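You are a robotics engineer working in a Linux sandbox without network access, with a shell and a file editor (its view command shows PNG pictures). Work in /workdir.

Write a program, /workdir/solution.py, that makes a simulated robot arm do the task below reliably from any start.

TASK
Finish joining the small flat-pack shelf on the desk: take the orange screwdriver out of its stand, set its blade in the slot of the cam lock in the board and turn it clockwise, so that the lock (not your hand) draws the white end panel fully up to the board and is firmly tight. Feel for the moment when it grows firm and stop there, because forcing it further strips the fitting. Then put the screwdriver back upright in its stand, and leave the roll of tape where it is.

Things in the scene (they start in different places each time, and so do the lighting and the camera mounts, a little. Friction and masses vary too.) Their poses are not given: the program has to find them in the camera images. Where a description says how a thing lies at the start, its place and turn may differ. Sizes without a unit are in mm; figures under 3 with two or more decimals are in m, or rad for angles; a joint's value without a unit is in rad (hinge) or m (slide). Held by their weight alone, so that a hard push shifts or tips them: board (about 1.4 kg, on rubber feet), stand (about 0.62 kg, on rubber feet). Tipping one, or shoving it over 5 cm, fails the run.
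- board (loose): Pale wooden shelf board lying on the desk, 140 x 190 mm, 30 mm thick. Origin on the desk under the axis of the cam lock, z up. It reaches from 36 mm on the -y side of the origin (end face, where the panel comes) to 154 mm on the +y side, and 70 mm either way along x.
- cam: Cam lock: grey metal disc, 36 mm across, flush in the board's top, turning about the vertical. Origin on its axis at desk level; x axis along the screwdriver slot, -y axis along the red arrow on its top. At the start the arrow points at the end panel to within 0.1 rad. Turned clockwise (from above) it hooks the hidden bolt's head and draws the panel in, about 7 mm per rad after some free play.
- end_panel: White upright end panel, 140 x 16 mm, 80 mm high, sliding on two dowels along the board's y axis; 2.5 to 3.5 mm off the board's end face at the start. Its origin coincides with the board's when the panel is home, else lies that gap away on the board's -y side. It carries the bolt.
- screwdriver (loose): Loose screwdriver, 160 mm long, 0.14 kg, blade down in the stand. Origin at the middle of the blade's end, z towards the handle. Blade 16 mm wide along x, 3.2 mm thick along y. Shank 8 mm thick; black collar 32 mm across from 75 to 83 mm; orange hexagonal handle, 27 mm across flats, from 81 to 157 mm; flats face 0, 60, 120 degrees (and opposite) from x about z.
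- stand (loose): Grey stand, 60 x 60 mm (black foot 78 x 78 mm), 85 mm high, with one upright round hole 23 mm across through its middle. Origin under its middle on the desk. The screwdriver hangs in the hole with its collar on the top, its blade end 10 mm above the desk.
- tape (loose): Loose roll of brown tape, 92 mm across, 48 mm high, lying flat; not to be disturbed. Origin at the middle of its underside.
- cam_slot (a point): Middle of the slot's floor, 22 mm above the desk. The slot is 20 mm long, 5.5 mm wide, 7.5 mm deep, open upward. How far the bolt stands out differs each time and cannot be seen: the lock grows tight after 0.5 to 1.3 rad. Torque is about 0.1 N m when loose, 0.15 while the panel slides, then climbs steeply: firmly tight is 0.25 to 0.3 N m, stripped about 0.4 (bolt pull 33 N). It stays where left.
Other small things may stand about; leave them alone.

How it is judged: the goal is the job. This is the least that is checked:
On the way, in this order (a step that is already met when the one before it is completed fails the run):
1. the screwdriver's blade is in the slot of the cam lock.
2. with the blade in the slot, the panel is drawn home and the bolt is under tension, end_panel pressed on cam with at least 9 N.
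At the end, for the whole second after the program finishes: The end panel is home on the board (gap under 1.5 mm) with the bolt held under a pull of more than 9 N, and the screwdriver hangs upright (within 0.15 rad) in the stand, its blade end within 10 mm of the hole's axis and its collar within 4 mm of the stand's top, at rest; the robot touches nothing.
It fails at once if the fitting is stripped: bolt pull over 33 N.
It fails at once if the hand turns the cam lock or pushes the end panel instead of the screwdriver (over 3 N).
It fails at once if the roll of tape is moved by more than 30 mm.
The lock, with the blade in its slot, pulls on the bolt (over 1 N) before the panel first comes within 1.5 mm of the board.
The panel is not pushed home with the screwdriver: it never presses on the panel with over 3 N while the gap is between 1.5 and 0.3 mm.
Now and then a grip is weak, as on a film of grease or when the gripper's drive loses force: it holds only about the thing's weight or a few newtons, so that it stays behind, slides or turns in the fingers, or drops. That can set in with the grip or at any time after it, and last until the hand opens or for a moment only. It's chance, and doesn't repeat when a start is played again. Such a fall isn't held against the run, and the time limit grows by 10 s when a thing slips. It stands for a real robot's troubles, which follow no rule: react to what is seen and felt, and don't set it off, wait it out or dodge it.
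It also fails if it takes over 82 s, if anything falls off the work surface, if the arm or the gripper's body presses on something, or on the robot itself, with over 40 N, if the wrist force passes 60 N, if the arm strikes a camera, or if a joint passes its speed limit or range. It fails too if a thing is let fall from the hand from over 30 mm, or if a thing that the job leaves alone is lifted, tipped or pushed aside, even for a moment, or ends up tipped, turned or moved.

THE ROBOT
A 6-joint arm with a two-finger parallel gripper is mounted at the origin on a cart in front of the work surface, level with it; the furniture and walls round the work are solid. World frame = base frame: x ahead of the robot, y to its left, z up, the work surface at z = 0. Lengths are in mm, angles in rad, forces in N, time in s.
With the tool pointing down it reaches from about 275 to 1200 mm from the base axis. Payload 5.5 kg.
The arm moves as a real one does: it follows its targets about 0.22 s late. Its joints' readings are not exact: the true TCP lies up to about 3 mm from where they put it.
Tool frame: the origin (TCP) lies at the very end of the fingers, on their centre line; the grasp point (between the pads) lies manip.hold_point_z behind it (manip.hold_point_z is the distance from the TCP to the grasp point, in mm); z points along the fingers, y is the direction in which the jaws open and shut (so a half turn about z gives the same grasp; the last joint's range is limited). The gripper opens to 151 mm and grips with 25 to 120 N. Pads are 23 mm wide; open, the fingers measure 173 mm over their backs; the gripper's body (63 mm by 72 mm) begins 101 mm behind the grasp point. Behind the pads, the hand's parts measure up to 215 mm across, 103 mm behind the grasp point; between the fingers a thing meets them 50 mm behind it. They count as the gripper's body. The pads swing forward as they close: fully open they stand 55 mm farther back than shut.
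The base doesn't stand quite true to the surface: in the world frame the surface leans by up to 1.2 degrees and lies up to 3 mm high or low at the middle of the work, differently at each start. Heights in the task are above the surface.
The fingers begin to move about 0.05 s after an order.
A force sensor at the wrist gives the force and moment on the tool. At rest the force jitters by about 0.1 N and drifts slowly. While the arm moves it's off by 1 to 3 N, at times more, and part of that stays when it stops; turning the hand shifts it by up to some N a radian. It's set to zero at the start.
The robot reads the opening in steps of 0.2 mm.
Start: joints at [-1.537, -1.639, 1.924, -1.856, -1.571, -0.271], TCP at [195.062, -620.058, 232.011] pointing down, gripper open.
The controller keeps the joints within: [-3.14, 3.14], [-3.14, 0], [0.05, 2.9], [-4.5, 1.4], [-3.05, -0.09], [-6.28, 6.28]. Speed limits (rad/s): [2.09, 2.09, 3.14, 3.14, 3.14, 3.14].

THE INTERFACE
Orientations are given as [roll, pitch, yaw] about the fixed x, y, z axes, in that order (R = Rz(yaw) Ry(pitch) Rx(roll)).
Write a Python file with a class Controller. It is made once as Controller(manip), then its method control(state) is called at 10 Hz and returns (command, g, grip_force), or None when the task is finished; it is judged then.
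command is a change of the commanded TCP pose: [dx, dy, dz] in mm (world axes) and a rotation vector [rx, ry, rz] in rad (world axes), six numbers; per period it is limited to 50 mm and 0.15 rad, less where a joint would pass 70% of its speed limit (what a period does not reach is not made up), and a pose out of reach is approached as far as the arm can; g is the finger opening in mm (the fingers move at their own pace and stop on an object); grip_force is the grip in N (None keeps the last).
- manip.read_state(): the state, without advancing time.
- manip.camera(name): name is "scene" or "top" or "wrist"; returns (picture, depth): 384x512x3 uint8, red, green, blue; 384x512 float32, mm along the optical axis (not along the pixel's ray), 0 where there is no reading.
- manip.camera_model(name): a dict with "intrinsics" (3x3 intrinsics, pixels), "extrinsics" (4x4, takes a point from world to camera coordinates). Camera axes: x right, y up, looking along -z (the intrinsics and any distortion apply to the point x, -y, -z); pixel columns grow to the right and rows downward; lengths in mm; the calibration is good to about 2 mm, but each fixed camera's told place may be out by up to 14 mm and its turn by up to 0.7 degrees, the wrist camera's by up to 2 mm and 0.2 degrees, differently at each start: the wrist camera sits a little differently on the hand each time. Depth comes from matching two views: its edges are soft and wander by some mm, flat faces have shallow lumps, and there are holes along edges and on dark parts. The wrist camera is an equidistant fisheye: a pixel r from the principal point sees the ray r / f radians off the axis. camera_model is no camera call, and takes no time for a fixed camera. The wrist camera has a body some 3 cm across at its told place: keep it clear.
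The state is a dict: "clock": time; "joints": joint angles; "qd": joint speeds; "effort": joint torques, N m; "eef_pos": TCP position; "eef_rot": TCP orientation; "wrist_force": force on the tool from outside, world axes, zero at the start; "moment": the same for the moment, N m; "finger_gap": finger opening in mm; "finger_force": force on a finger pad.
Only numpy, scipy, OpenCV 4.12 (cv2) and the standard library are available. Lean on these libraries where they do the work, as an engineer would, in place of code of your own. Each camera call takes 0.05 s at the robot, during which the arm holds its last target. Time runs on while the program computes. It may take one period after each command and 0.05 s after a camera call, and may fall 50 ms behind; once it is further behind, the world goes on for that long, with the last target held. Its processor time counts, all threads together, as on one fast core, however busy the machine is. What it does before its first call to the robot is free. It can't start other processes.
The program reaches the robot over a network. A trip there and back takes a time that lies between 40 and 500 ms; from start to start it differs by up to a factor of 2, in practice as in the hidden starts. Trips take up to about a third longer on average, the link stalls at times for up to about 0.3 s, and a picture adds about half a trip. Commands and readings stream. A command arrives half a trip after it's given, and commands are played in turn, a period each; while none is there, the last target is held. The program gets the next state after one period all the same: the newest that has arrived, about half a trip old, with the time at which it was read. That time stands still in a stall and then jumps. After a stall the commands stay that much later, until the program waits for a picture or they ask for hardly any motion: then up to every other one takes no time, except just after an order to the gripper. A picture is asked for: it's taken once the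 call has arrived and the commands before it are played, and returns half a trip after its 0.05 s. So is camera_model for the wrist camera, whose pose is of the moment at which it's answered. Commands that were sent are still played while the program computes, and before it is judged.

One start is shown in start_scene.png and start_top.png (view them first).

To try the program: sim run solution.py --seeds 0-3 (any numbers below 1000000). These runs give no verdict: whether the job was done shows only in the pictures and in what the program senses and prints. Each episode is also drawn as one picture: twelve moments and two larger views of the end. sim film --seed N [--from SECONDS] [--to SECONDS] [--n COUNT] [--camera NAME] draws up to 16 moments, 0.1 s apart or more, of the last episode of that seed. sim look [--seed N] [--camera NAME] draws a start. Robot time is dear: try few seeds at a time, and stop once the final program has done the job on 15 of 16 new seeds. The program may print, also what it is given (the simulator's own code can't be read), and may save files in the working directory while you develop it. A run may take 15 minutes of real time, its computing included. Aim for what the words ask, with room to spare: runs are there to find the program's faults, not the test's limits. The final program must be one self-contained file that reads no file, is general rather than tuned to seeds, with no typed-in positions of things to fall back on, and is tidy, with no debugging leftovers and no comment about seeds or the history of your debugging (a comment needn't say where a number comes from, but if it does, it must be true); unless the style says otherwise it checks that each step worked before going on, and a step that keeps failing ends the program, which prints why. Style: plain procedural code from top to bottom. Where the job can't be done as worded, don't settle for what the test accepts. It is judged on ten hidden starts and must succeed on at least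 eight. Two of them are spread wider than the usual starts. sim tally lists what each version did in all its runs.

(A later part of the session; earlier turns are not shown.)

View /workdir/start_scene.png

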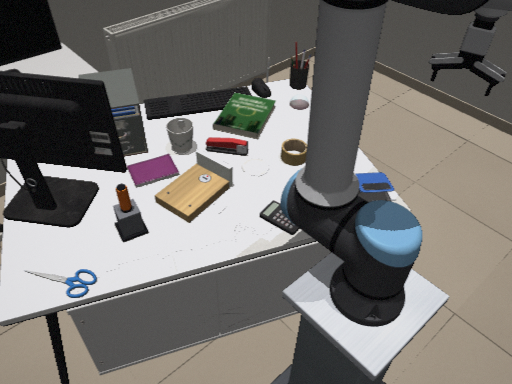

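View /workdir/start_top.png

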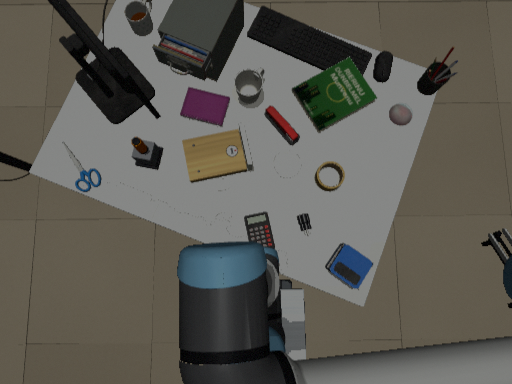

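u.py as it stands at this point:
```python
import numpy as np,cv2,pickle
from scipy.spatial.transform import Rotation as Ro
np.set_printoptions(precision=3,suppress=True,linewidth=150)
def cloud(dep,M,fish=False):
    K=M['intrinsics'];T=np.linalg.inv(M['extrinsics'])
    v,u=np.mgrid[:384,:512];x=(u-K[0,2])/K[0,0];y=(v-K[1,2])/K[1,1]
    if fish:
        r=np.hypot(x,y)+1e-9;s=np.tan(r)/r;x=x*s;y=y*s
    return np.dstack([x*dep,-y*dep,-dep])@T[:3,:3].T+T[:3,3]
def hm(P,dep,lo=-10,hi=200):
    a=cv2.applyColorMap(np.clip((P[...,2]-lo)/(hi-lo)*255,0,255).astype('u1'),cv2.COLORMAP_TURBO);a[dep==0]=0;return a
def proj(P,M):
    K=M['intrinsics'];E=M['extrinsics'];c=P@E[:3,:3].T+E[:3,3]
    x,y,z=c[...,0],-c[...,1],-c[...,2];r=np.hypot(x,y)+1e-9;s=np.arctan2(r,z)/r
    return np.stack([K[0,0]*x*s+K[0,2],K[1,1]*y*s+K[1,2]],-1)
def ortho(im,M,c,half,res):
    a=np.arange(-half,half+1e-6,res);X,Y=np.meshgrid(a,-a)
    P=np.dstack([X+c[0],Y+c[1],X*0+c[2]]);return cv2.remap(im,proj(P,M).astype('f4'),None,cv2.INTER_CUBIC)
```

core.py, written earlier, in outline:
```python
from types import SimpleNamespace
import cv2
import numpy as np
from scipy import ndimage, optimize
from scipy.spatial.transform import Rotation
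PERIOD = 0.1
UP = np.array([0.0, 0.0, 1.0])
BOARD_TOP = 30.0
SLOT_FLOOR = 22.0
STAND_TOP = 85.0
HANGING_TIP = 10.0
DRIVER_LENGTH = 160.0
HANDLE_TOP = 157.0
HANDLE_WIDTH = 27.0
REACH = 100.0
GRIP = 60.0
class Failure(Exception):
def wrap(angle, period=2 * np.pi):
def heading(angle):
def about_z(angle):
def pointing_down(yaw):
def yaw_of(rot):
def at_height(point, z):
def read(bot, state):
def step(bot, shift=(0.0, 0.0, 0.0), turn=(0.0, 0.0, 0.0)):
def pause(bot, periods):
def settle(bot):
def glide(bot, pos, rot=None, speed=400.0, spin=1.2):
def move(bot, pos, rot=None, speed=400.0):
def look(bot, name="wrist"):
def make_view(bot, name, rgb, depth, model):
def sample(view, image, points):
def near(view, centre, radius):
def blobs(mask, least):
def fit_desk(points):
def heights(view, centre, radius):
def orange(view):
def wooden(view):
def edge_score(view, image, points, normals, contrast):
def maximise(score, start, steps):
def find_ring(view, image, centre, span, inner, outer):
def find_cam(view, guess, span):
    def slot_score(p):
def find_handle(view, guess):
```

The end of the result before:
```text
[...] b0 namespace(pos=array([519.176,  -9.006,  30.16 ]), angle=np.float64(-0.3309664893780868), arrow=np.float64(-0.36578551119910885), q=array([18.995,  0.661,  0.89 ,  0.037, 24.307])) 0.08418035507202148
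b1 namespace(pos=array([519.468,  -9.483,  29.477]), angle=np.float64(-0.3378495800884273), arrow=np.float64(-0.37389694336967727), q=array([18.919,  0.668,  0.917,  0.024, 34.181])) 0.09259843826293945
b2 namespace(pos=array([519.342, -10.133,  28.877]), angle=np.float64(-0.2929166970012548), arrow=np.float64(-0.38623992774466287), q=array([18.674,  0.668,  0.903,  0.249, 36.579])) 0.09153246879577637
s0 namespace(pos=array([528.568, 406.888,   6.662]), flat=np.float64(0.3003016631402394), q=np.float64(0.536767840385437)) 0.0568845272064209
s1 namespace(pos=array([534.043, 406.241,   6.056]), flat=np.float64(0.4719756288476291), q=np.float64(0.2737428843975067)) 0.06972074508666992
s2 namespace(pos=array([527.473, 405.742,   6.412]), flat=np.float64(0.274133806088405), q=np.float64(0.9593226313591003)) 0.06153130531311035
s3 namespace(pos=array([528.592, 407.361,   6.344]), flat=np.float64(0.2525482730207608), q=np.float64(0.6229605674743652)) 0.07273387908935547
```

```bash
cd /workdir; cat > ex2_tail.py <<'E'
import pickle
np.set_printoptions(precision=3,suppress=True,linewidth=150)
def job(bot):
    D={}
    def snap(n,c='wrist'):
        a=(*bot.manip.camera(c),bot.manip.camera_model(c));D[n]=(a,bot.pos,bot.rot,bot.desk_pos,bot.desk_rot);return make_view(bot,c,*a)
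    v=snap('top','top');snap('scene','scene');h=heights(v,np.array([600,0]),400)
    sd=np.median(v.points[blobs(orange(v)&(h>80)&(h<175),10)[0]],0)
    b=np.median(v.points[blobs(wooden(v)&(abs(h-30)<12),10)[0]],0)
    bot.opening=60
    yield from move(bot,np.array([b[0],b[1]+20,200]),pointing_down(-np.pi/2))
    v=snap('b0');pl=fit_desk(v.points[near(v,bot.pos,250)])
    bot.desk_pos=UP*pl[2];bot.desk_rot=Rotation.align_vectors([[-pl[0],-pl[1],1]],[UP])[0]
    bot.goal_pos=bot.desk_rot.inv().apply(bot.goal_pos-bot.desk_pos);bot.goal_rot=bot.desk_rot.inv()*bot.goal_rot
    cam=find_cam(make_view(bot,'wrist',*D['b0'][0]),b,110);print(cam)
    yield from move(bot,at_height(sd,200)+[9,86,0],pointing_down(-np.pi/2))
    hd=find_handle(snap('s0'),sd);print(hd)
    yaw=-np.pi/2+wrap(hd.flat+np.pi,np.pi/3)
    yield from glide(bot,hd.pos+UP*190,pointing_down(yaw))
    yield from move(bot,hd.pos+UP*REACH)
    snap('g0');print(bot.force,bot.moment)
    bot.opening=0
    for i in range(12):
        yield from step(bot);print(bot.clock,bot.gap,bot.state['finger_force'],bot.force,bot.moment)
    snap('g1')
    yield from move(bot,hd.pos+UP*(REACH+100))
    snap('l0');print(bot.force,bot.moment,bot.gap)
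    yield from move(bot,bot.goal_pos-heading(yaw)*60)
    snap('l1')
    yield from move(bot,cam.pos+UP*(REACH+70)-heading(yaw)*60)
    snap('c0')
    yield from move(bot,cam.pos+UP*(REACH+12)-heading(yaw)*25)
    snap('c1')
    yield from move(bot,cam.pos+UP*(REACH+6))
    snap('c2');print(bot.force,bot.moment,bot.gap)
    for i in range(15):
        yield from step(bot,turn=-UP*.1);print(bot.force,bot.moment)
    yield from settle(bot);snap('c3')
    D['cam']=cam;D['hd']=hd
    pickle.dump(D,open(f'd/ex2_{int(sd[1])}.pkl','wb'))
class Controller:
    def __init__(self,manip):
        self.bot=SimpleNamespace(manip=manip,desk_rot=Rotation.identity(),desk_pos=np.zeros(3),opening=151,grip=GRIP);self.g=None
    def control(self,state):
        try:
            if self.g is None:
                read(self.bot,state);self.bot.goal_pos=self.bot.pos;self.bot.goal_rot=self.bot.rot
                self.g=job(self.bot);return next(self.g)
            return self.g.send(state)
        except StopIteration: return None
E
cat core.py ex2_tail.py > ex2.py; sim run ex2.py --seeds 2-4; ls d
```

```text
seed 2: ran (20.47 s, 0.13 s of it while the program computed)
  peaks (forces smoothed over 0.04 s; joint_speed as a share of its limit): {'wrist_N': 7.31, 'joint_speed': 0.41}
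  printed:
    namespace(pos=array([518.158,  47.017,  30.543]), angle=np.float64(-0.3090408679410418), arrow=np.float64(-0.30189822878088557), q=array([18.858,  0.757,  0.883, -0.011, 36.178]))
    namespace(pos=array([536.327, 324.044,  10.296]), flat=np.float64(0.9433022169461439), q=np.float64(0.7685829997062683))
    [-0.155 -0.202 -0.131] [-0.054  0.009  0.015]
    8.1083 59.327999999999996 0.0 [ 0.042 -0.118  0.039] [-0.054  0.021 -0.001]
    8.2083 44.352000000000004 0.0 [-0.004 -0.125 -0.155] [-0.054  0.004  0.002]
    8.3083 28.416 0.4092800723356049 [ 1.973 -0.168  1.036] [-0.124 -0.561  0.011]
    8.4083 25.344 59.83410784509033 [-1.151 -0.744  5.786] [-0.288  0.587  0.003]
    8.5 25.344 59.825113182887435 [-1.179 -0.658  5.609] [-0.276  0.596  0.004]
    8.6 25.344 59.822441968135536 [-1.225 -0.749  5.686] [-0.266  0.588 -0.001]
    8.7083 25.344 59.82281964272261 [-1.21  -0.71   5.615] [-0.261  0.6    0.016]
    8.8083 25.344 59.8226422816515 [-1.126 -0.81   5.722] [-0.273  0.594  0.004]
    8.9083 25.344 59.823080683127046 [-1.21  -0.628  5.654] [-0.274  0.583 -0.   ]
    9.0083 25.344 59.82337610330433 [-1.252 -0.665  5.683] [-0.26   0.591  0.016]
    9.1083 25.344 59.822851731441915 [-1.259 -0.665  5.635] [-0.283  0.582 -0.005]
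    9.2083 25.344 59.82247267384082 [-1.198 -0.737  5.658] [-0.282  0.591 -0.003]
    [ 0.069  0.025 -1.48 ] [-0.059  0.024 -0.003] 25.344
    [ 0.088 -0.128 -1.327] [-0.071 -0.004  0.008] 25.344
    [ 0.042  0.035 -1.429] [-0.048  0.002  0.006]
    [-0.325 -0.384 -1.228] [-0.037  0.004  0.01 ]
    [-0.221 -0.366 -1.424] [-0.037 -0.004  0.005]
    [-0.221 -0.366 -1.424] [-0.037 -0.004  0.005]
    [ 0.572 -0.404 -1.582] [-0.056 -0.013 -0.001]
    [-0.371  0.004 -1.684] [-0.072 -0.003 -0.001]
    [ 0.233  0.524 -1.485] [-0.05  -0.014 -0.005]
    [-0.034  0.372 -1.086] [-0.043  0.002 -0.006]
    [-0.157 -0.02  -1.806] [-0.044  0.001  0.002]
    [ 0.161  0.353 -0.997] [-0.051  0.004 -0.004]
    [-0.076 -0.449 -0.717] [-0.057 -0.006  0.021]
    [-0.406 -0.427 -1.8  ] [-0.064 -0.001 -0.009]
    [ 0.063  0.314 -1.223] [-0.061  0.005  0.002]
    [-0.403 -0.457 -1.335] [-0.052 -0.006  0.004]
    [-0.526 -0.74  -0.684] [-0.055 -0.003  0.005]
seed 3: stopped at 15.47 s: the force at the wrist passed 60 N (15.47 s, 0.08 s of it while the program computed)
  peaks (forces smoothed over 0.04 s; joint_speed as a share of its limit): {'wrist_N': 60.75, 'joint_speed': 0.43}
  printed:
    namespace(pos=array([502.079,  56.721,  30.607]), angle=np.float64(0.0541955824119662), arrow=np.float64(0.042844950698099016), q=array([18.879,  0.716,  0.89 ,  0.121, 26.265]))
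    namespace(pos=array([463.273, 433.055,   8.425]), flat=np.float64(0.041728666872035435), q=np.float64(0.7977232933044434))
    [-0.014 -0.14  -0.169] [-0.041  0.073 -0.014]
    8.3417 59.327999999999996 0.0 [-0.019 -0.175 -0.214] [-0.046  0.084  0.003]
    8.4333 45.696 0.0 [-0.001 -0.148 -0.224] [-0.037  0.075 -0.005]
    8.5417 28.416 0.9101558037218638 [ 4.228 -0.581  1.144] [-0.132 -1.197  0.017]
    8.6417 25.344 59.535805229097605 [-1.815 -0.879  5.393] [-0.425  0.89   0.001]
    8.7417 25.152 60.1352068874985 [ 0.467  0.184 -0.991] [-0.012 -0.019 -0.014]
    8.8417 26.688 13.947013212600723 [-0.218  0.01  -1.449] [-0.046  0.092  0.003]
    8.9417 26.688 9.206878401164431 [ 0.004 -0.008 -0.522] [-0.046  0.09   0.007]
    9.0417 26.688 9.128074897744227 [-0.052 -0.018 -0.427] [-0.048  0.088 -0.   ]
    9.1417 26.688 9.126126450573793 [-0.056 -0.103 -0.52 ] [-0.038  0.106 -0.004]
    9.2417 26.688 9.12531861802563 [-0.059 -0.099 -0.56 ] [-0.045  0.098 -0.01 ]
    9.3417 26.688 9.124966116651194 [-0.082 -0.098 -0.573] [-0.056  0.085 -0.009]
    9.4417 26.688 9.125681450095726 [ 0.01  -0.061 -0.522] [-0.07   0.097 -0.008]
    [-0.067 -0.215 -1.356] [-0.047  0.068  0.018] 24.96
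seed 4: ran (21.17 s, 0.32 s of it while the program computed)
  peaks (forces smoothed over 0.04 s; joint_speed as a share of its limit): {'wrist_N': 5.2, 'joint_speed': 0.39}
  printed:
    namespace(pos=array([594.679,  23.811,  30.395]), angle=np.float64(-0.352297686999207), arrow=np.float64(-0.358199786608582), q=array([18.893,  0.682,  0.889,  0.165, 29.879]))
    namespace(pos=array([559.046, 272.226,   9.789]), flat=np.float64(0.01657700244110942), q=np.float64(0.9328594207763672))
    [0.156 0.404 0.089] [ 0.01  -0.037 -0.012]
    8.6 59.903999999999996 0.0 [ 0.108  0.191 -0.044] [ 0.003 -0.016 -0.   ]
    8.7 47.04 0.0 [ 0.182  0.302 -0.21 ] [-0.01  -0.037 -0.011]
    8.7917 32.448 0.0 [ 0.125  0.185 -0.086] [-0.002 -0.039  0.001]
    8.9 25.344 59.720314515534184 [ 0.856 -0.372  3.391] [-0.254 -0.318  0.002]
    8.9917 25.344 59.72519336814335 [ 0.844 -0.369  3.225] [-0.253 -0.31   0.002]
    9.1 25.344 59.72449067124633 [ 0.917 -0.349  3.315] [-0.257 -0.336  0.012]
    9.2 25.344 59.72343107442644 [ 0.876 -0.369  3.363] [-0.236 -0.312 -0.003]
    9.2917 25.344 59.72493713356931 [ 0.845 -0.407  3.31 ] [-0.231 -0.324 -0.012]
    9.4 25.344 59.724534232222254 [ 0.896 -0.488  3.213] [-0.26  -0.314  0.   ]
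    9.5 25.344 59.72478833072284 [ 0.897 -0.473  3.26 ] [-0.244 -0.318  0.012]
    9.6 25.344 59.72438590898299 [ 0.859 -0.422  3.202] [-0.249 -0.315  0.006]
    9.7 25.344 59.724381998181514 [ 0.862 -0.398  3.302] [-0.243 -0.314 -0.001]
    [-0.083  0.161 -1.632] [-0.005 -0.022  0.001] 25.344
    [ 0.016  0.227 -1.442] [ 0.001 -0.031  0.002] 25.344
    [ 0.09   0.252 -1.608] [-0.008 -0.033 -0.006]
    [ 0.571  0.096 -1.38 ] [ 0.014 -0.032  0.009]
    [-0.087  0.088 -1.423] [ 0.002 -0.04   0.021]
    [ 0.455  0.538 -1.5  ] [ 0.009 -0.042 -0.004]
    [ 0.045 -0.01  -1.085] [-0.002 -0.033  0.008]
    [ 0.301  0.343 -1.275] [ 0.004 -0.029 -0.006]
    [ 0.455 -0.303 -2.015] [-0.007 -0.04  -0.009]
    [-0.08  -0.406 -2.253] [-0.002 -0.034  0.002]
    [-0.495  0.412 -1.205] [ 0.015 -0.042  0.   ]
    [-0.499  0.159 -1.551] [ 0.002 -0.042 -0.008]
    [-0.253  0.663 -1.511] [ 0.013 -0.024 -0.009]
    [ 0.149  0.495 -1.395] [ 0.013 -0.026  0.004]
    [ 0.242  0.433 -2.264] [ 0.004 -0.034 -0.008]
    [ 0.311  0.173 -1.609] [ 0.024 -0.045 -0.005]
    [ 0.115  0.629 -1.822] [ 0.016 -0.042  0.009]
seed 2 drawn, picture: /workdir/pics/film_7_2.png
seed 3 drawn, picture: /workdir/pics/film_7_3.png
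seed 4 drawn, picture: /workdir/pics/film_7_4.png
3 run
ex1_288.pkl
ex1_392.pkl
ex2_260.pkl
ex2_313.pkl
start_0.pkl
start_1.pkl
```

```bash
cd /workdir; sim film --seed 3 --from 9 --to 15.5 --n 12 --camera scene; cat > t4.py <<'E'
from u import *
rows=[]
for f in (260,313):
  D=pickle.load(open(f'd/ex2_{f}.pkl','rb'))
  rows.append(np.hstack([cv2.resize(D[k][0][0][135:235,205:275,::-1],None,fx=3.5,fy=3.5,interpolation=cv2.INTER_CUBIC) for k in ['l0','l1','c0','c1','c2','c3']]))
cv2.imwrite('m.png',np.vstack(rows))
E
python3 t4.py
```

View /workdir/m.png

View /workdir/pics/film_7_3.png

```text
picture: /workdir/pics/part_0_3.png
```

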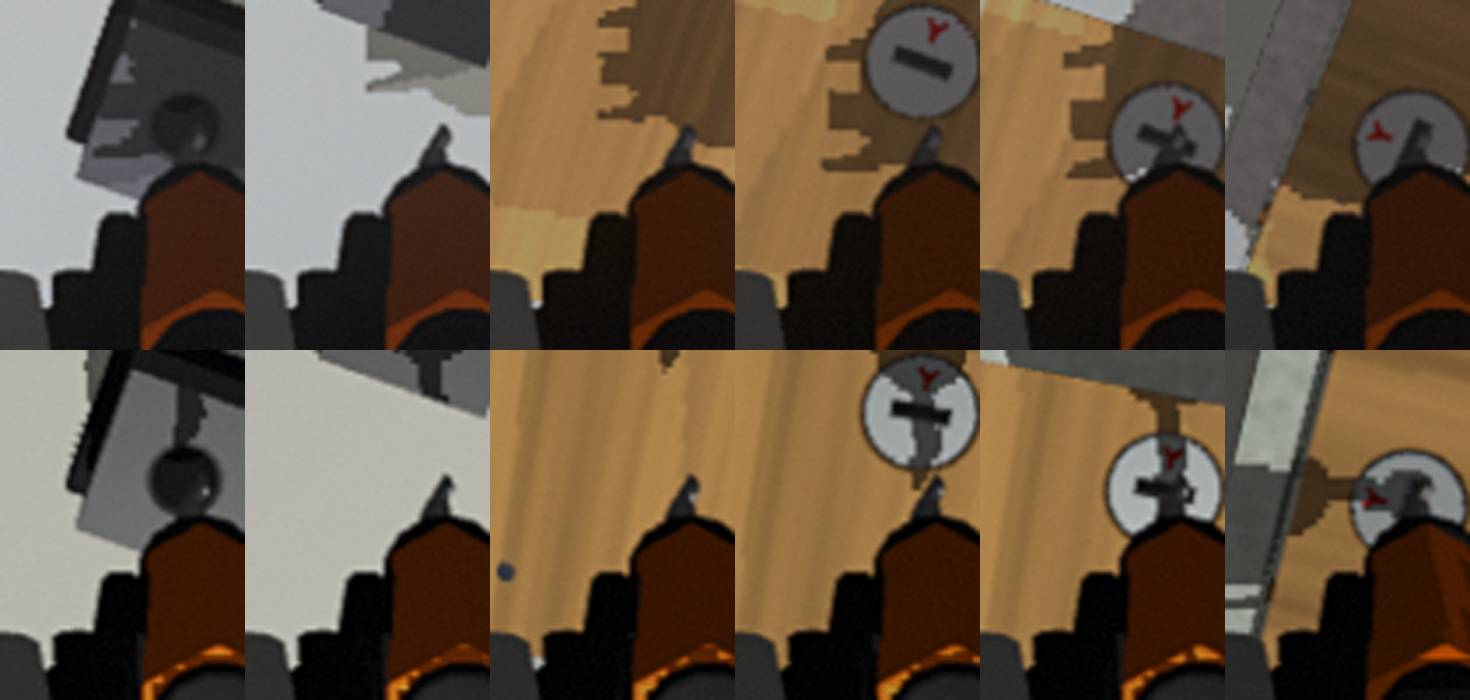

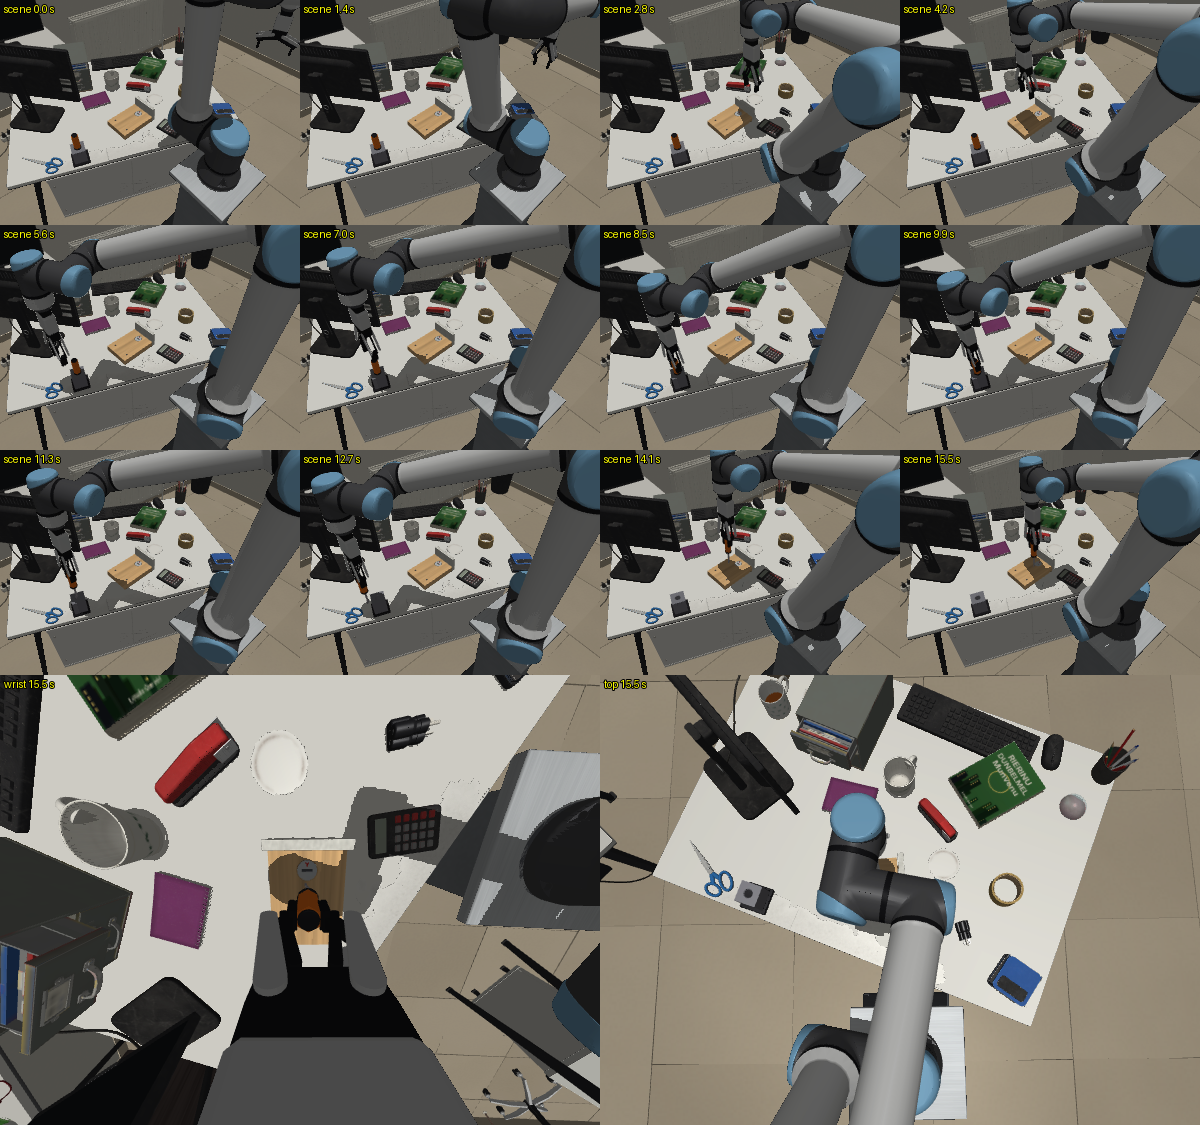

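```bash
cd /workdir; sim film --seed 3 --from 8.4 --to 13 --n 16 --camera wrist; cat > t4.py <<'E'
from u import *
from core import *
rows=[]
for f in (260,313):
  D=pickle.load(open(f'd/ex2_{f}.pkl','rb'));r=[]
  for k in ['g0','g1','c0','c1']:
    a,pos,rot,dp,dr=D[k];bot=SimpleNamespace(desk_pos=dp,desk_rot=dr);v=make_view(bot,'wrist',*a)
    T=(v.points-pos)@rot.as_matrix();z=T[...,2]
    m=(np.hypot(T[...,0],T[...,1])<18)&(z>-75)&(z<-50);print(k,m.sum(),np.percentile(z[m],[10,30,50,70]),T[m&(z<np.median(z[m])+2)].mean(0))
    if k=='c1':
      R,G,B=np.moveaxis(v.rgb,-1,0);g=(G-B)/(G+B+10)
      r.append(cv2.cvtColor(np.clip(g*500+50,0,255).astype('u1'),cv2.COLOR_GRAY2BGR))
      r.append(cv2.applyColorMap(np.nan_to_num(np.clip((z+70)*255/60,0,255)).astype('u1'),cv2.COLORMAP_TURBO))
    if k!='c0':r.append(a[0][...,::-1])
  rows.append(np.hstack([cv2.resize(x[140:290,215:305],None,fx=3.4,fy=3.4,interpolation=cv2.INTER_NEAREST) for x in r]))
cv2.imwrite('m.png',np.vstack(rows))
E
python3 t4.py
```

View /workdir/m.png

```text
picture: /workdir/pics/part_1_3.png
g0 1245 [-60.337 -59.809 -59.288 -57.239] [  2.522  -1.669 -59.599]
g1 1233 [-60.408 -59.821 -59.176 -56.867] [  2.346  -0.059 -59.693]
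c0 1357 [-60.4   -59.831 -59.258 -57.288] [  3.088  -0.206 -59.684]
c1 1218 [-60.248 -59.578 -58.928 -56.632] [  3.101   0.278 -59.452]
g0 1350 [-60.584 -60.053 -59.567 -58.146] [  1.501  -1.951 -59.852]
g1 1387 [-60.604 -59.985 -59.414 -57.117] [  1.521  -0.275 -59.893]
c0 1372 [-60.62  -59.996 -59.455 -57.169] [  1.453   0.212 -59.913]
c1 1406 [-60.457 -59.862 -59.289 -57.23 ] [  1.77    0.269 -59.749]
```

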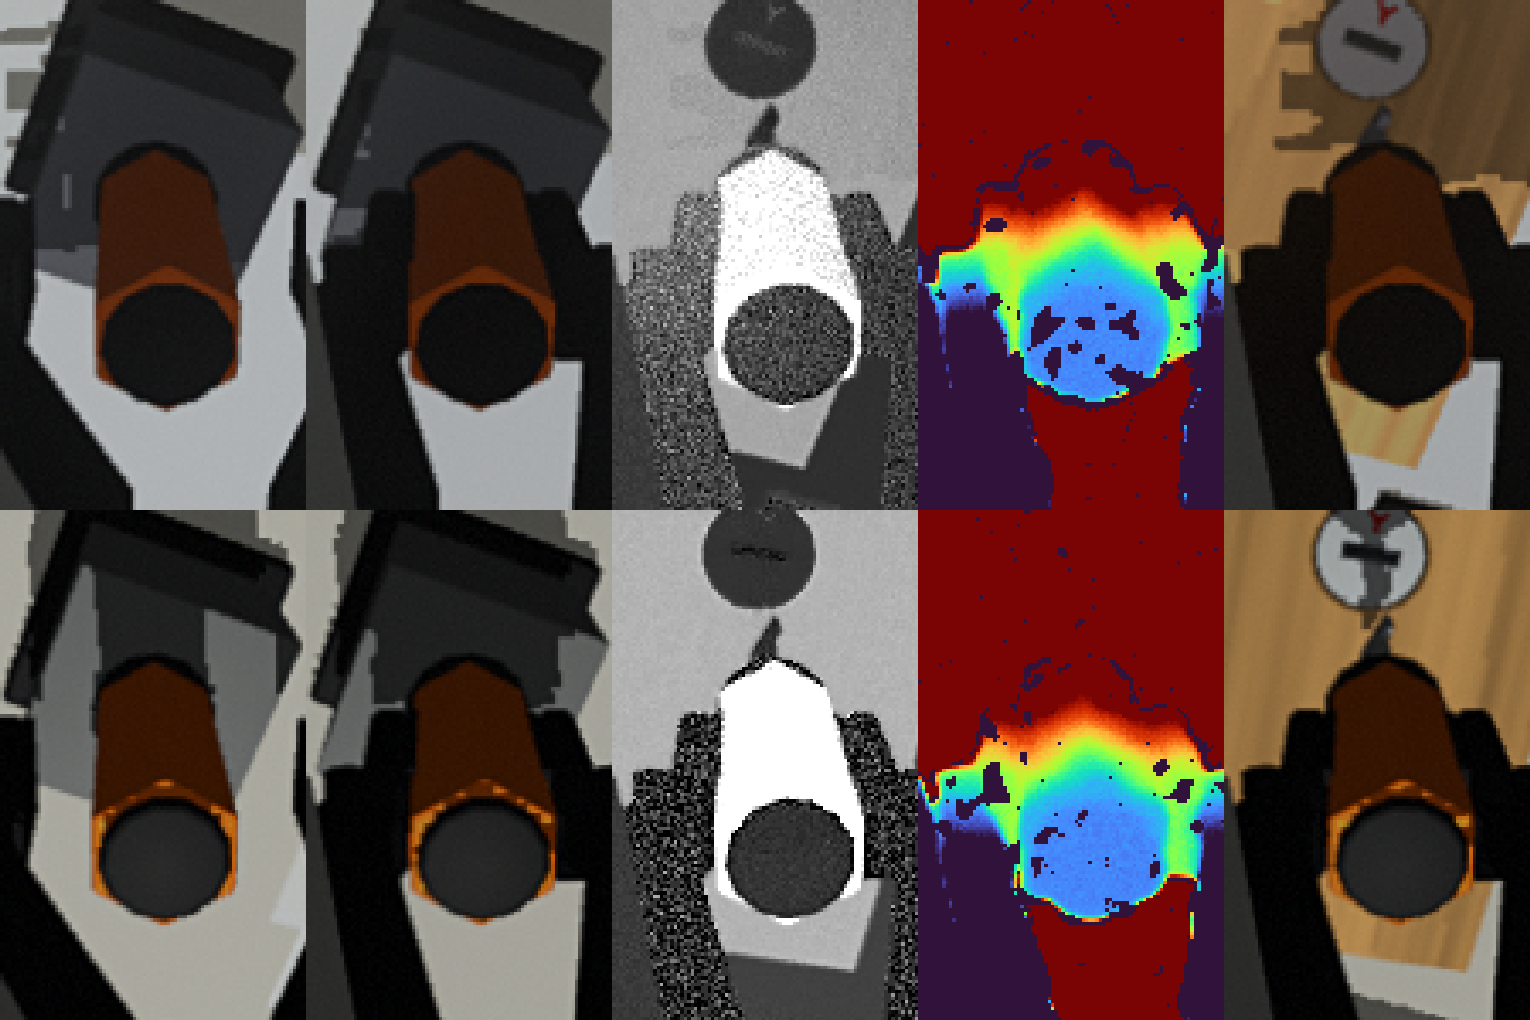

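View /workdir/pics/part_1_3.png

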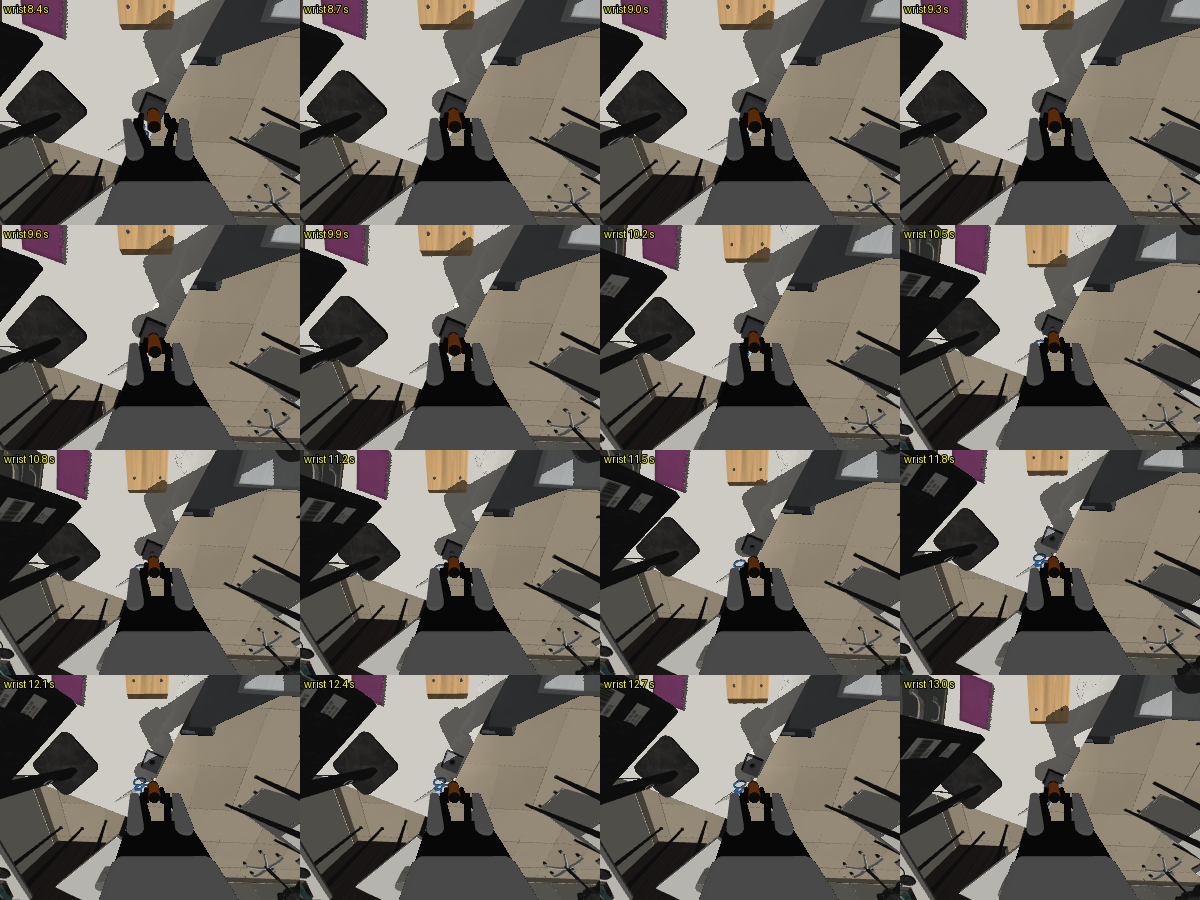

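```bash
cd /workdir; cat > core2.py <<'E'


def plane_grid(centre, xs, ys):
    x, y = np.meshgrid(xs, ys)
    return np.dstack([x, y, np.zeros_like(x)]) + centre


def in_frame(view, pos, rot):
    """The same view with its geometry expressed in another frame."""
    local = SimpleNamespace(**vars(view))
    local.pos = rot.inv().apply(view.pos - pos)
    local.axes = rot.inv().as_matrix() @ view.axes
    local.points = (view.points - pos) @ rot.as_matrix()
    return local


def warmth(view):
    red, green, _ = np.moveaxis(view.rgb, -1, 0)
    return (red - green) / (red + green + 4)


def greyness(view):
    _, green, blue = np.moveaxis(view.rgb, -1, 0)
    return (blue - green) / (blue + green + 10)


def find_held(view):
    """Cap and blade end of a screwdriver held along the fingers; view and result in the tool frame."""
    x, y, z = np.moveaxis(view.points, -1, 0)
    warm = cv2.GaussianBlur(warmth(view), (0, 0), 0.7)
    between = (np.abs(y) < 11) & (np.abs(x) < 35) & (z > -85) & (z < 20)
    handle = [blob for blob in blobs(warm > 0.29, 150) if (blob & between).sum() > 60]
    if not handle:
        return None
    rim = between & (warm < 0.2) & (z < np.percentile(z[handle[0] & between], 5) + 6)
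    cap = blobs(cv2.morphologyEx(rim.astype(np.uint8), cv2.MORPH_CLOSE, np.ones((5, 5))), 100)
    if not cap:
        return None
    top = np.median(view.points[cap[0] & rim], axis=0)
    rays = heading(np.linspace(0, 2 * np.pi, 36, endpoint=False))
    top[:2], _ = maximise(lambda p: edge_score(view, -warm, [p[0], p[1], top[2]] + 12.5 * rays, 1.5 * rays, 0.4),
                          top[:2], [1.5, 1.5])
    xs = np.arange(-10.0, 50.0, 0.2)
    line = plane_grid([0, top[1], top[2] + 77], xs, [0.0])[0]
    on_handle = sample(view, handle[0].astype(np.float32), line) > 0.5
    if not on_handle.any():
        return None
    lean = (xs[on_handle].max() - 15.6 - top[0]) / 77
    axis = np.array([lean, 0, 1]) / np.hypot(lean, 1)
    return SimpleNamespace(cap=top, axis=axis, tip=top + DRIVER_LENGTH * axis)


def find_blade(view, held):
    """Exact blade end and blade direction from its outline against the wood; in the tool frame."""
    res, slack = 0.25, 20
    xs, ys = np.arange(-14, 14, res), np.arange(-14, 14, res)
    wide = np.arange(-14 - slack * res, 14 + slack * res, res)
    seen = sample(view, greyness(view), plane_grid(held.tip, wide, wide))

    def outline(points):
        rays = points - view.pos
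        flat = view.pos + rays * ((held.tip[2] - view.pos[2]) / rays[:, 2:]) - held.tip
        canvas = np.zeros((ys.size * 4, xs.size * 4), np.float32)
        cv2.fillConvexPoly(canvas, cv2.convexHull(np.round((flat[:, :2] + 14) / res * 4 + 1.5).astype(np.int32)), 1.0)
        return cv2.resize(canvas, (xs.size, ys.size), interpolation=cv2.INTER_AREA)

    collar = outline(held.tip - 75 * held.axis + 17 * heading(np.linspace(0, 2 * np.pi, 40)))
    visible = ((collar == 0) & (xs > -7)).astype(np.float32)
    fits = []
    for angle in np.pi / 2 + np.array([-1, 0, 1]) * np.pi / 3:
        box = np.array([held.tip + a * heading(angle) + b * heading(angle + np.pi / 2) - c * held.axis
                        for a in (-8, 8) for b in (-1.6, 1.6) for c in (0, 30)])
        template = cv2.GaussianBlur(outline(box), (0, 0), 0.6 / res)
        match = cv2.matchTemplate(seen.astype(np.float32), template, cv2.TM_CCOEFF_NORMED, mask=visible)
        _, score, _, (col, row) = cv2.minMaxLoc(np.nan_to_num(match, posinf=0))
        fits.append(SimpleNamespace(tip=held.tip + np.array([col - slack, row - slack, 0]) * res, angle=angle, score=score))
        DBG.append((seen,template,visible))
    fits.sort(key=lambda fit: -fit.score)
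    print([(round(f.angle,2),round(f.score,2)) for f in fits])
    return fits[0]
DBG=[]
E
cat core.py core2.py > c12.py
cat > t5.py <<'E'
from u import *
from c12 import *
import time
rows=[]
for f in (260,313):
  D=pickle.load(open(f'd/ex2_{f}.pkl','rb'));r=[]
  for k in ['g1','l0','l1','c0','c1','c3']:
    a,pos,rot,dp,dr=D[k];bot=SimpleNamespace(desk_pos=dp,desk_rot=dr);v=make_view(bot,'wrist',*a)
    t=time.time();L=in_frame(v,pos,rot);h=find_held(L);print(k,h,time.time()-t)
    if k in('c0','c1'): print('   ',find_blade(L,h),time.time()-t)
    if k=='c1':
        print(find_cam(v,D['cam'].pos,35),D['cam'])
        s=DBG[-1][0][20:-20,20:-20];rows.append(np.hstack([s*3+1]+[d[1]*.7+.3*(1-d[2]) for d in DBG[-3:]]))
cv2.imwrite('m.png',cv2.resize(np.clip(np.vstack(rows)*255,0,255).astype('u1'),None,fx=3,fy=3))
E
python3 t5.py
```

View /workdir/m.png

```text
g1 namespace(cap=array([  2.337,   0.374, -59.767]), axis=array([-0.033,  0.   ,  0.999]), tip=array([ -2.932,   0.374, 100.147])) 0.02178955078125
l0 namespace(cap=array([  2.428,   0.451, -59.809]), axis=array([-0.034,  0.   ,  0.999]), tip=array([ -3.03 ,   0.451, 100.098])) 0.022065401077270508
l1 namespace(cap=array([  2.264,   0.426, -59.742]), axis=array([-0.192,  0.   ,  0.981]), tip=array([-28.456,   0.426,  97.282])) 0.01838970184326172
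c0 namespace(cap=array([  2.55 ,   0.421, -59.729]), axis=array([-0.033,  0.   ,  0.999]), tip=array([ -2.745,   0.421, 100.183])) 0.021338462829589844
[(np.float64(0.52), 0.93), (np.float64(2.62), 0.8), (np.float64(1.57), 0.54)]
    namespace(tip=array([  0.505,  -1.079, 100.183]), angle=np.float64(0.5235987755982989), score=0.9273470044136047) 0.10263919830322266
c1 namespace(cap=array([  2.432,   0.402, -59.541]), axis=array([-0.032,  0.   ,  1.   ]), tip=array([ -2.619,   0.402, 100.38 ])) 0.021320819854736328
[(np.float64(0.52), 0.82), (np.float64(2.62), 0.69), (np.float64(1.57), 0.39)]
    namespace(tip=array([ -3.119,  -2.348, 100.38 ]), angle=np.float64(0.5235987755982989), score=0.8197636008262634) 0.10088276863098145
namespace(pos=array([595.193,  22.784,  30.465]), angle=np.float64(-0.34016826500220493), arrow=np.float64(-0.34999378074927523), q=array([18.775,  0.656,  0.822,  0.226, 30.889])) namespace(pos=array([594.679,  23.811,  30.395]), angle=np.float64(-0.352297686999207), arrow=np.float64(-0.358199786608582), q=array([18.893,  0.682,  0.889,  0.165, 29.879]))
c3 namespace(cap=array([  2.236,   0.409, -59.746]), axis=array([-0.032,  0.   ,  0.999]), tip=array([ -2.823,   0.409, 100.174])) 0.02082085609436035
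g1 namespace(cap=array([  1.453,   0.547, -59.894]), axis=array([-0.019,  0.   ,  1.   ]), tip=array([ -1.566,   0.547, 100.078])) 0.01935720443725586
l0 namespace(cap=array([  1.395,   0.584, -59.992]), axis=array([-0.008,  0.   ,  1.   ]), tip=array([  0.159,   0.584, 100.003])) 0.01890397071838379
l1 namespace(cap=array([  1.235,   0.578, -59.834]), axis=array([-0.008,  0.   ,  1.   ]), tip=array([ -0.085,   0.578, 100.161])) 0.019617795944213867
c0 namespace(cap=array([  1.687,   0.597, -59.917]), axis=array([-0.014,  0.   ,  1.   ]), tip=array([ -0.571,   0.597, 100.067])) 0.018149375915527344
[(np.float64(0.52), 0.93), (np.float64(2.62), 0.75), (np.float64(1.57), 0.59)]
    namespace(tip=array([ -0.071,  -0.153, 100.067]), angle=np.float64(0.5235987755982989), score=0.9327120184898376) 0.09867358207702637
c1 namespace(cap=array([  1.43 ,   0.602, -59.746]), axis=array([-0.008,  0.   ,  1.   ]), tip=array([  0.12 ,   0.602, 100.249])) 0.020781278610229492
[(np.float64(0.52), 0.85), (np.float64(2.62), 0.7), (np.float64(1.57), 0.48)]
    namespace(tip=array([ -3.38 ,  -1.398, 100.249]), angle=np.float64(0.5235987755982989), score=0.8535354733467102) 0.10116338729858398
namespace(pos=array([519.319,  45.887,  30.857]), angle=np.float64(-0.284362329332044), arrow=np.float64(-0.30202132591407516), q=array([18.953,  0.77 ,  0.92 , -0.056, 33.044])) namespace(pos=array([518.158,  47.017,  30.543]), angle=np.float64(-0.3090408679410418), arrow=np.float64(-0.30189822878088557), q=array([18.858,  0.757,  0.883, -0.011, 36.178]))
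c3 namespace(cap=array([  1.455,   0.537, -59.897]), axis=array([-0.019,  0.   ,  1.   ]), tip=array([ -1.568,   0.537, 100.075])) 0.019524335861206055
```

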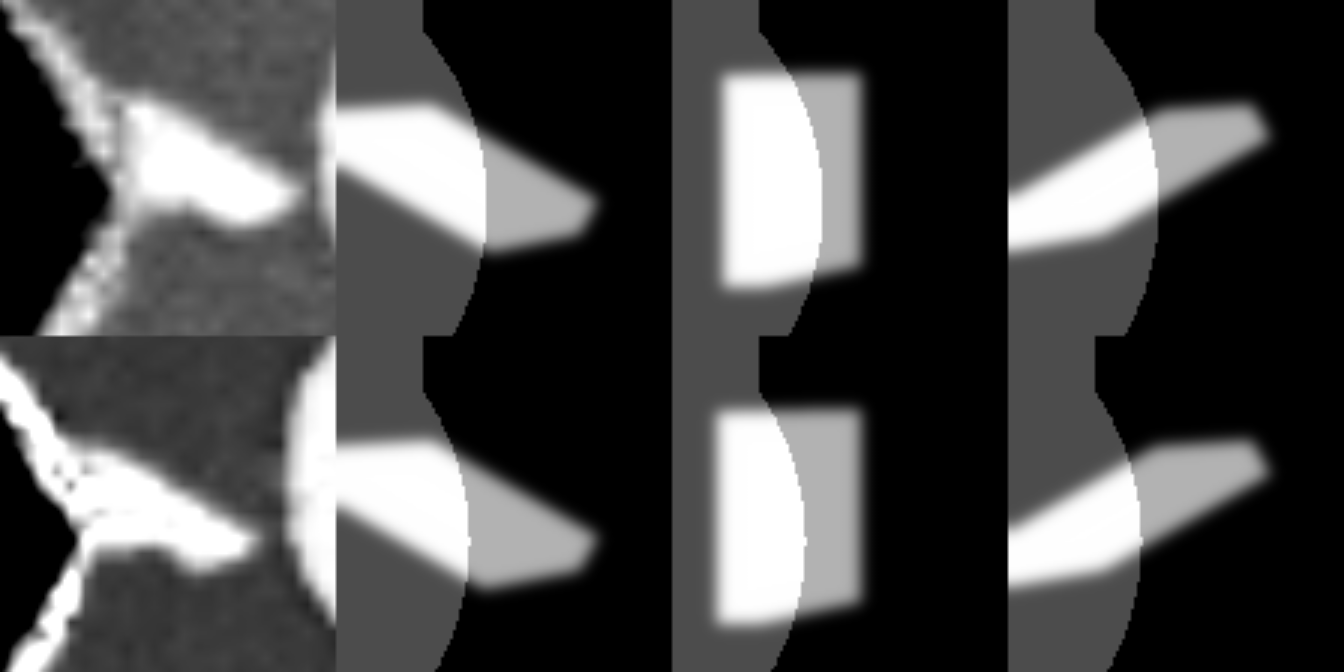

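```bash
cd /workdir; python3 - <<'E'
s=open('core2.py').read()
s=s.replace("for c in (0, 30)])","for c in (0, HB[0])])").replace("cv2.GaussianBlur(outline(box),","cv2.GaussianBlur(np.maximum(outline(box), shank),")
s=s.replace("    fits = []","    shank = outline(np.vstack([held.tip - c * held.axis + 4 * heading(np.linspace(0, 2 * np.pi, 20)) for c in (HB[0], 60)]))\n    fits = []")
s=s.replace("+ 17 * heading","+ 16.3 * heading").replace("warm > 0.29","warm > 0.25")+"HB=[12]\n"
open('core2.py','w').write(s)
E
cat core.py core2.py > c12.py
cat > t5.py <<'E'
from u import *
from c12 import *
rows=[]
for f in (260,313):
  D=pickle.load(open(f'd/ex2_{f}.pkl','rb'));r=[]
  for k in ['g1','l0','l1','c0','c1','c3']:
    a,pos,rot,dp,dr=D[k];bot=SimpleNamespace(desk_pos=dp,desk_rot=dr);v=make_view(bot,'wrist',*a)
    L=in_frame(v,pos,rot);h=find_held(L);print(k,h.tip, sample(L,warmth(L),plane_grid(h.cap+[0,4,77],np.arange(0,24,2.),[0]))[0])
    if k=='c0':
      for HB[0] in (8,10,12,14,16,20): print(HB,find_blade(L,h))
    if k in('l1','c0'): r.append(np.dstack([sample(L,L.rgb[...,c],plane_grid(h.tip,np.arange(-14,14,.1),np.arange(-14,14,.1))) for c in (2,1,0)]))
  rows.append(np.hstack(r))
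cv2.imwrite('m.png',np.hstack(rows).astype('u1'))
E
python3 t5.py
```

View /workdir/m.png

```text
g1 [ -1.272   0.374 100.193] [ 0.358  0.343  0.362  0.341  0.361  0.341  0.156 -0.046 -0.    -0.011  0.008 -0.011]
l0 [ -3.045   0.451 100.094] [ 0.322  0.318  0.302  0.305  0.295  0.31   0.116 -0.    -0.011 -0.02   0.001 -0.013]
l1 [ -3.679   0.427 100.151] [ 0.286  0.29   0.286  0.277  0.259  0.268  0.09  -0.016 -0.012 -0.009 -0.012 -0.01 ]
c0 [ -1.085   0.421 100.229] [0.332 0.33  0.336 0.335 0.328 0.349 0.157 0.097 0.143 0.148 0.141 0.139]
[(np.float64(0.52), 0.97), (np.float64(2.62), 0.74), (np.float64(1.57), 0.56)]
[8] namespace(tip=array([ -0.335,  -0.579, 100.229]), angle=np.float64(0.5235987755982989), score=0.9661380648612976)
[(np.float64(0.52), 0.98), (np.float64(2.62), 0.73), (np.float64(1.57), 0.55)]
[10] namespace(tip=array([ -0.085,  -0.579, 100.229]), angle=np.float64(0.5235987755982989), score=0.9756265878677368)
[(np.float64(0.52), 0.98), (np.float64(2.62), 0.71), (np.float64(1.57), 0.57)]
[12] namespace(tip=array([  0.165,  -0.579, 100.229]), angle=np.float64(0.5235987755982989), score=0.9814875721931458)
[(np.float64(0.52), 0.98), (np.float64(2.62), 0.7), (np.float64(1.57), 0.58)]
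[14] namespace(tip=array([  0.165,  -0.829, 100.229]), angle=np.float64(0.5235987755982989), score=0.9838551878929138)
[(np.float64(0.52), 0.98), (np.float64(2.62), 0.7), (np.float64(1.57), 0.58)]
[16] namespace(tip=array([  0.415,  -0.829, 100.229]), angle=np.float64(0.5235987755982989), score=0.9816104173660278)
[(np.float64(0.52), 0.97), (np.float64(2.62), 0.7), (np.float64(1.57), 0.58)]
[20] namespace(tip=array([  0.665,  -0.829, 100.229]), angle=np.float64(0.5235987755982989), score=0.9659696817398071)
c1 [ -0.958   0.402 100.423] [0.365 0.338 0.36  0.352 0.359 0.368 0.229 0.07  0.146 0.152 0.146 0.147]
c3 [ -1.163   0.409 100.218] [0.389 0.358 0.368 0.359 0.34  0.346 0.226 0.124 0.013 0.018 0.018 0.02 ]
g1 [ -0.735   0.547 100.091] [ 0.414  0.424  0.446  0.428  0.438  0.423  0.444 -0.179 -0.008 -0.005 -0.02  -0.013]
l0 [  0.159   0.584 100.003] [ 0.422  0.432  0.418  0.428  0.423  0.414  0.429 -0.2   -0.002 -0.005 -0.008 -0.012]
l1 [ -0.085   0.578 100.161] [ 0.406  0.4    0.394  0.409  0.425  0.397  0.427 -0.027  0.     0.002  0.003  0.001]
c0 [  0.26    0.597 100.077] [ 0.431  0.422  0.439  0.419  0.433  0.418  0.379 -0.035  0.145  0.135  0.138  0.137]
[(np.float64(0.52), 0.97), (np.float64(2.62), 0.72), (np.float64(1.57), 0.59)]
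[8] namespace(tip=array([ -0.49 ,   0.347, 100.077]), angle=np.float64(0.5235987755982989), score=0.9748358130455017)
[(np.float64(0.52), 0.98), (np.float64(2.62), 0.71), (np.float64(1.57), 0.57)]
[10] namespace(tip=array([ -0.49 ,   0.347, 100.077]), angle=np.float64(0.5235987755982989), score=0.9809635877609253)
[(np.float64(0.52), 0.99), (np.float64(2.62), 0.7), (np.float64(1.57), 0.57)]
[12] namespace(tip=array([ -0.49 ,   0.097, 100.077]), angle=np.float64(0.5235987755982989), score=0.9863775968551636)
[(np.float64(0.52), 0.99), (np.float64(2.62), 0.69), (np.float64(1.57), 0.58)]
[14] namespace(tip=array([ -0.24 ,   0.097, 100.077]), angle=np.float64(0.5235987755982989), score=0.9876986145973206)
[(np.float64(0.52), 0.99), (np.float64(2.62), 0.68), (np.float64(1.57), 0.58)]
[16] namespace(tip=array([ -0.24 ,   0.097, 100.077]), angle=np.float64(0.5235987755982989), score=0.9862942695617676)
[(np.float64(0.52), 0.98), (np.float64(2.62), 0.67), (np.float64(1.57), 0.59)]
[20] namespace(tip=array([ -0.24 ,  -0.153, 100.077]), angle=np.float64(0.5235987755982989), score=0.9756351709365845)
c1 [  0.12    0.602 100.249] [ 0.434  0.423  0.423  0.404  0.43   0.423  0.406 -0.007  0.148  0.136  0.139  0.141]
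c3 [  0.093   0.537 100.098] [ 0.436  0.434  0.43   0.436  0.422  0.435  0.357 -0.134 -0.019 -0.017 -0.014 -0.015]
```

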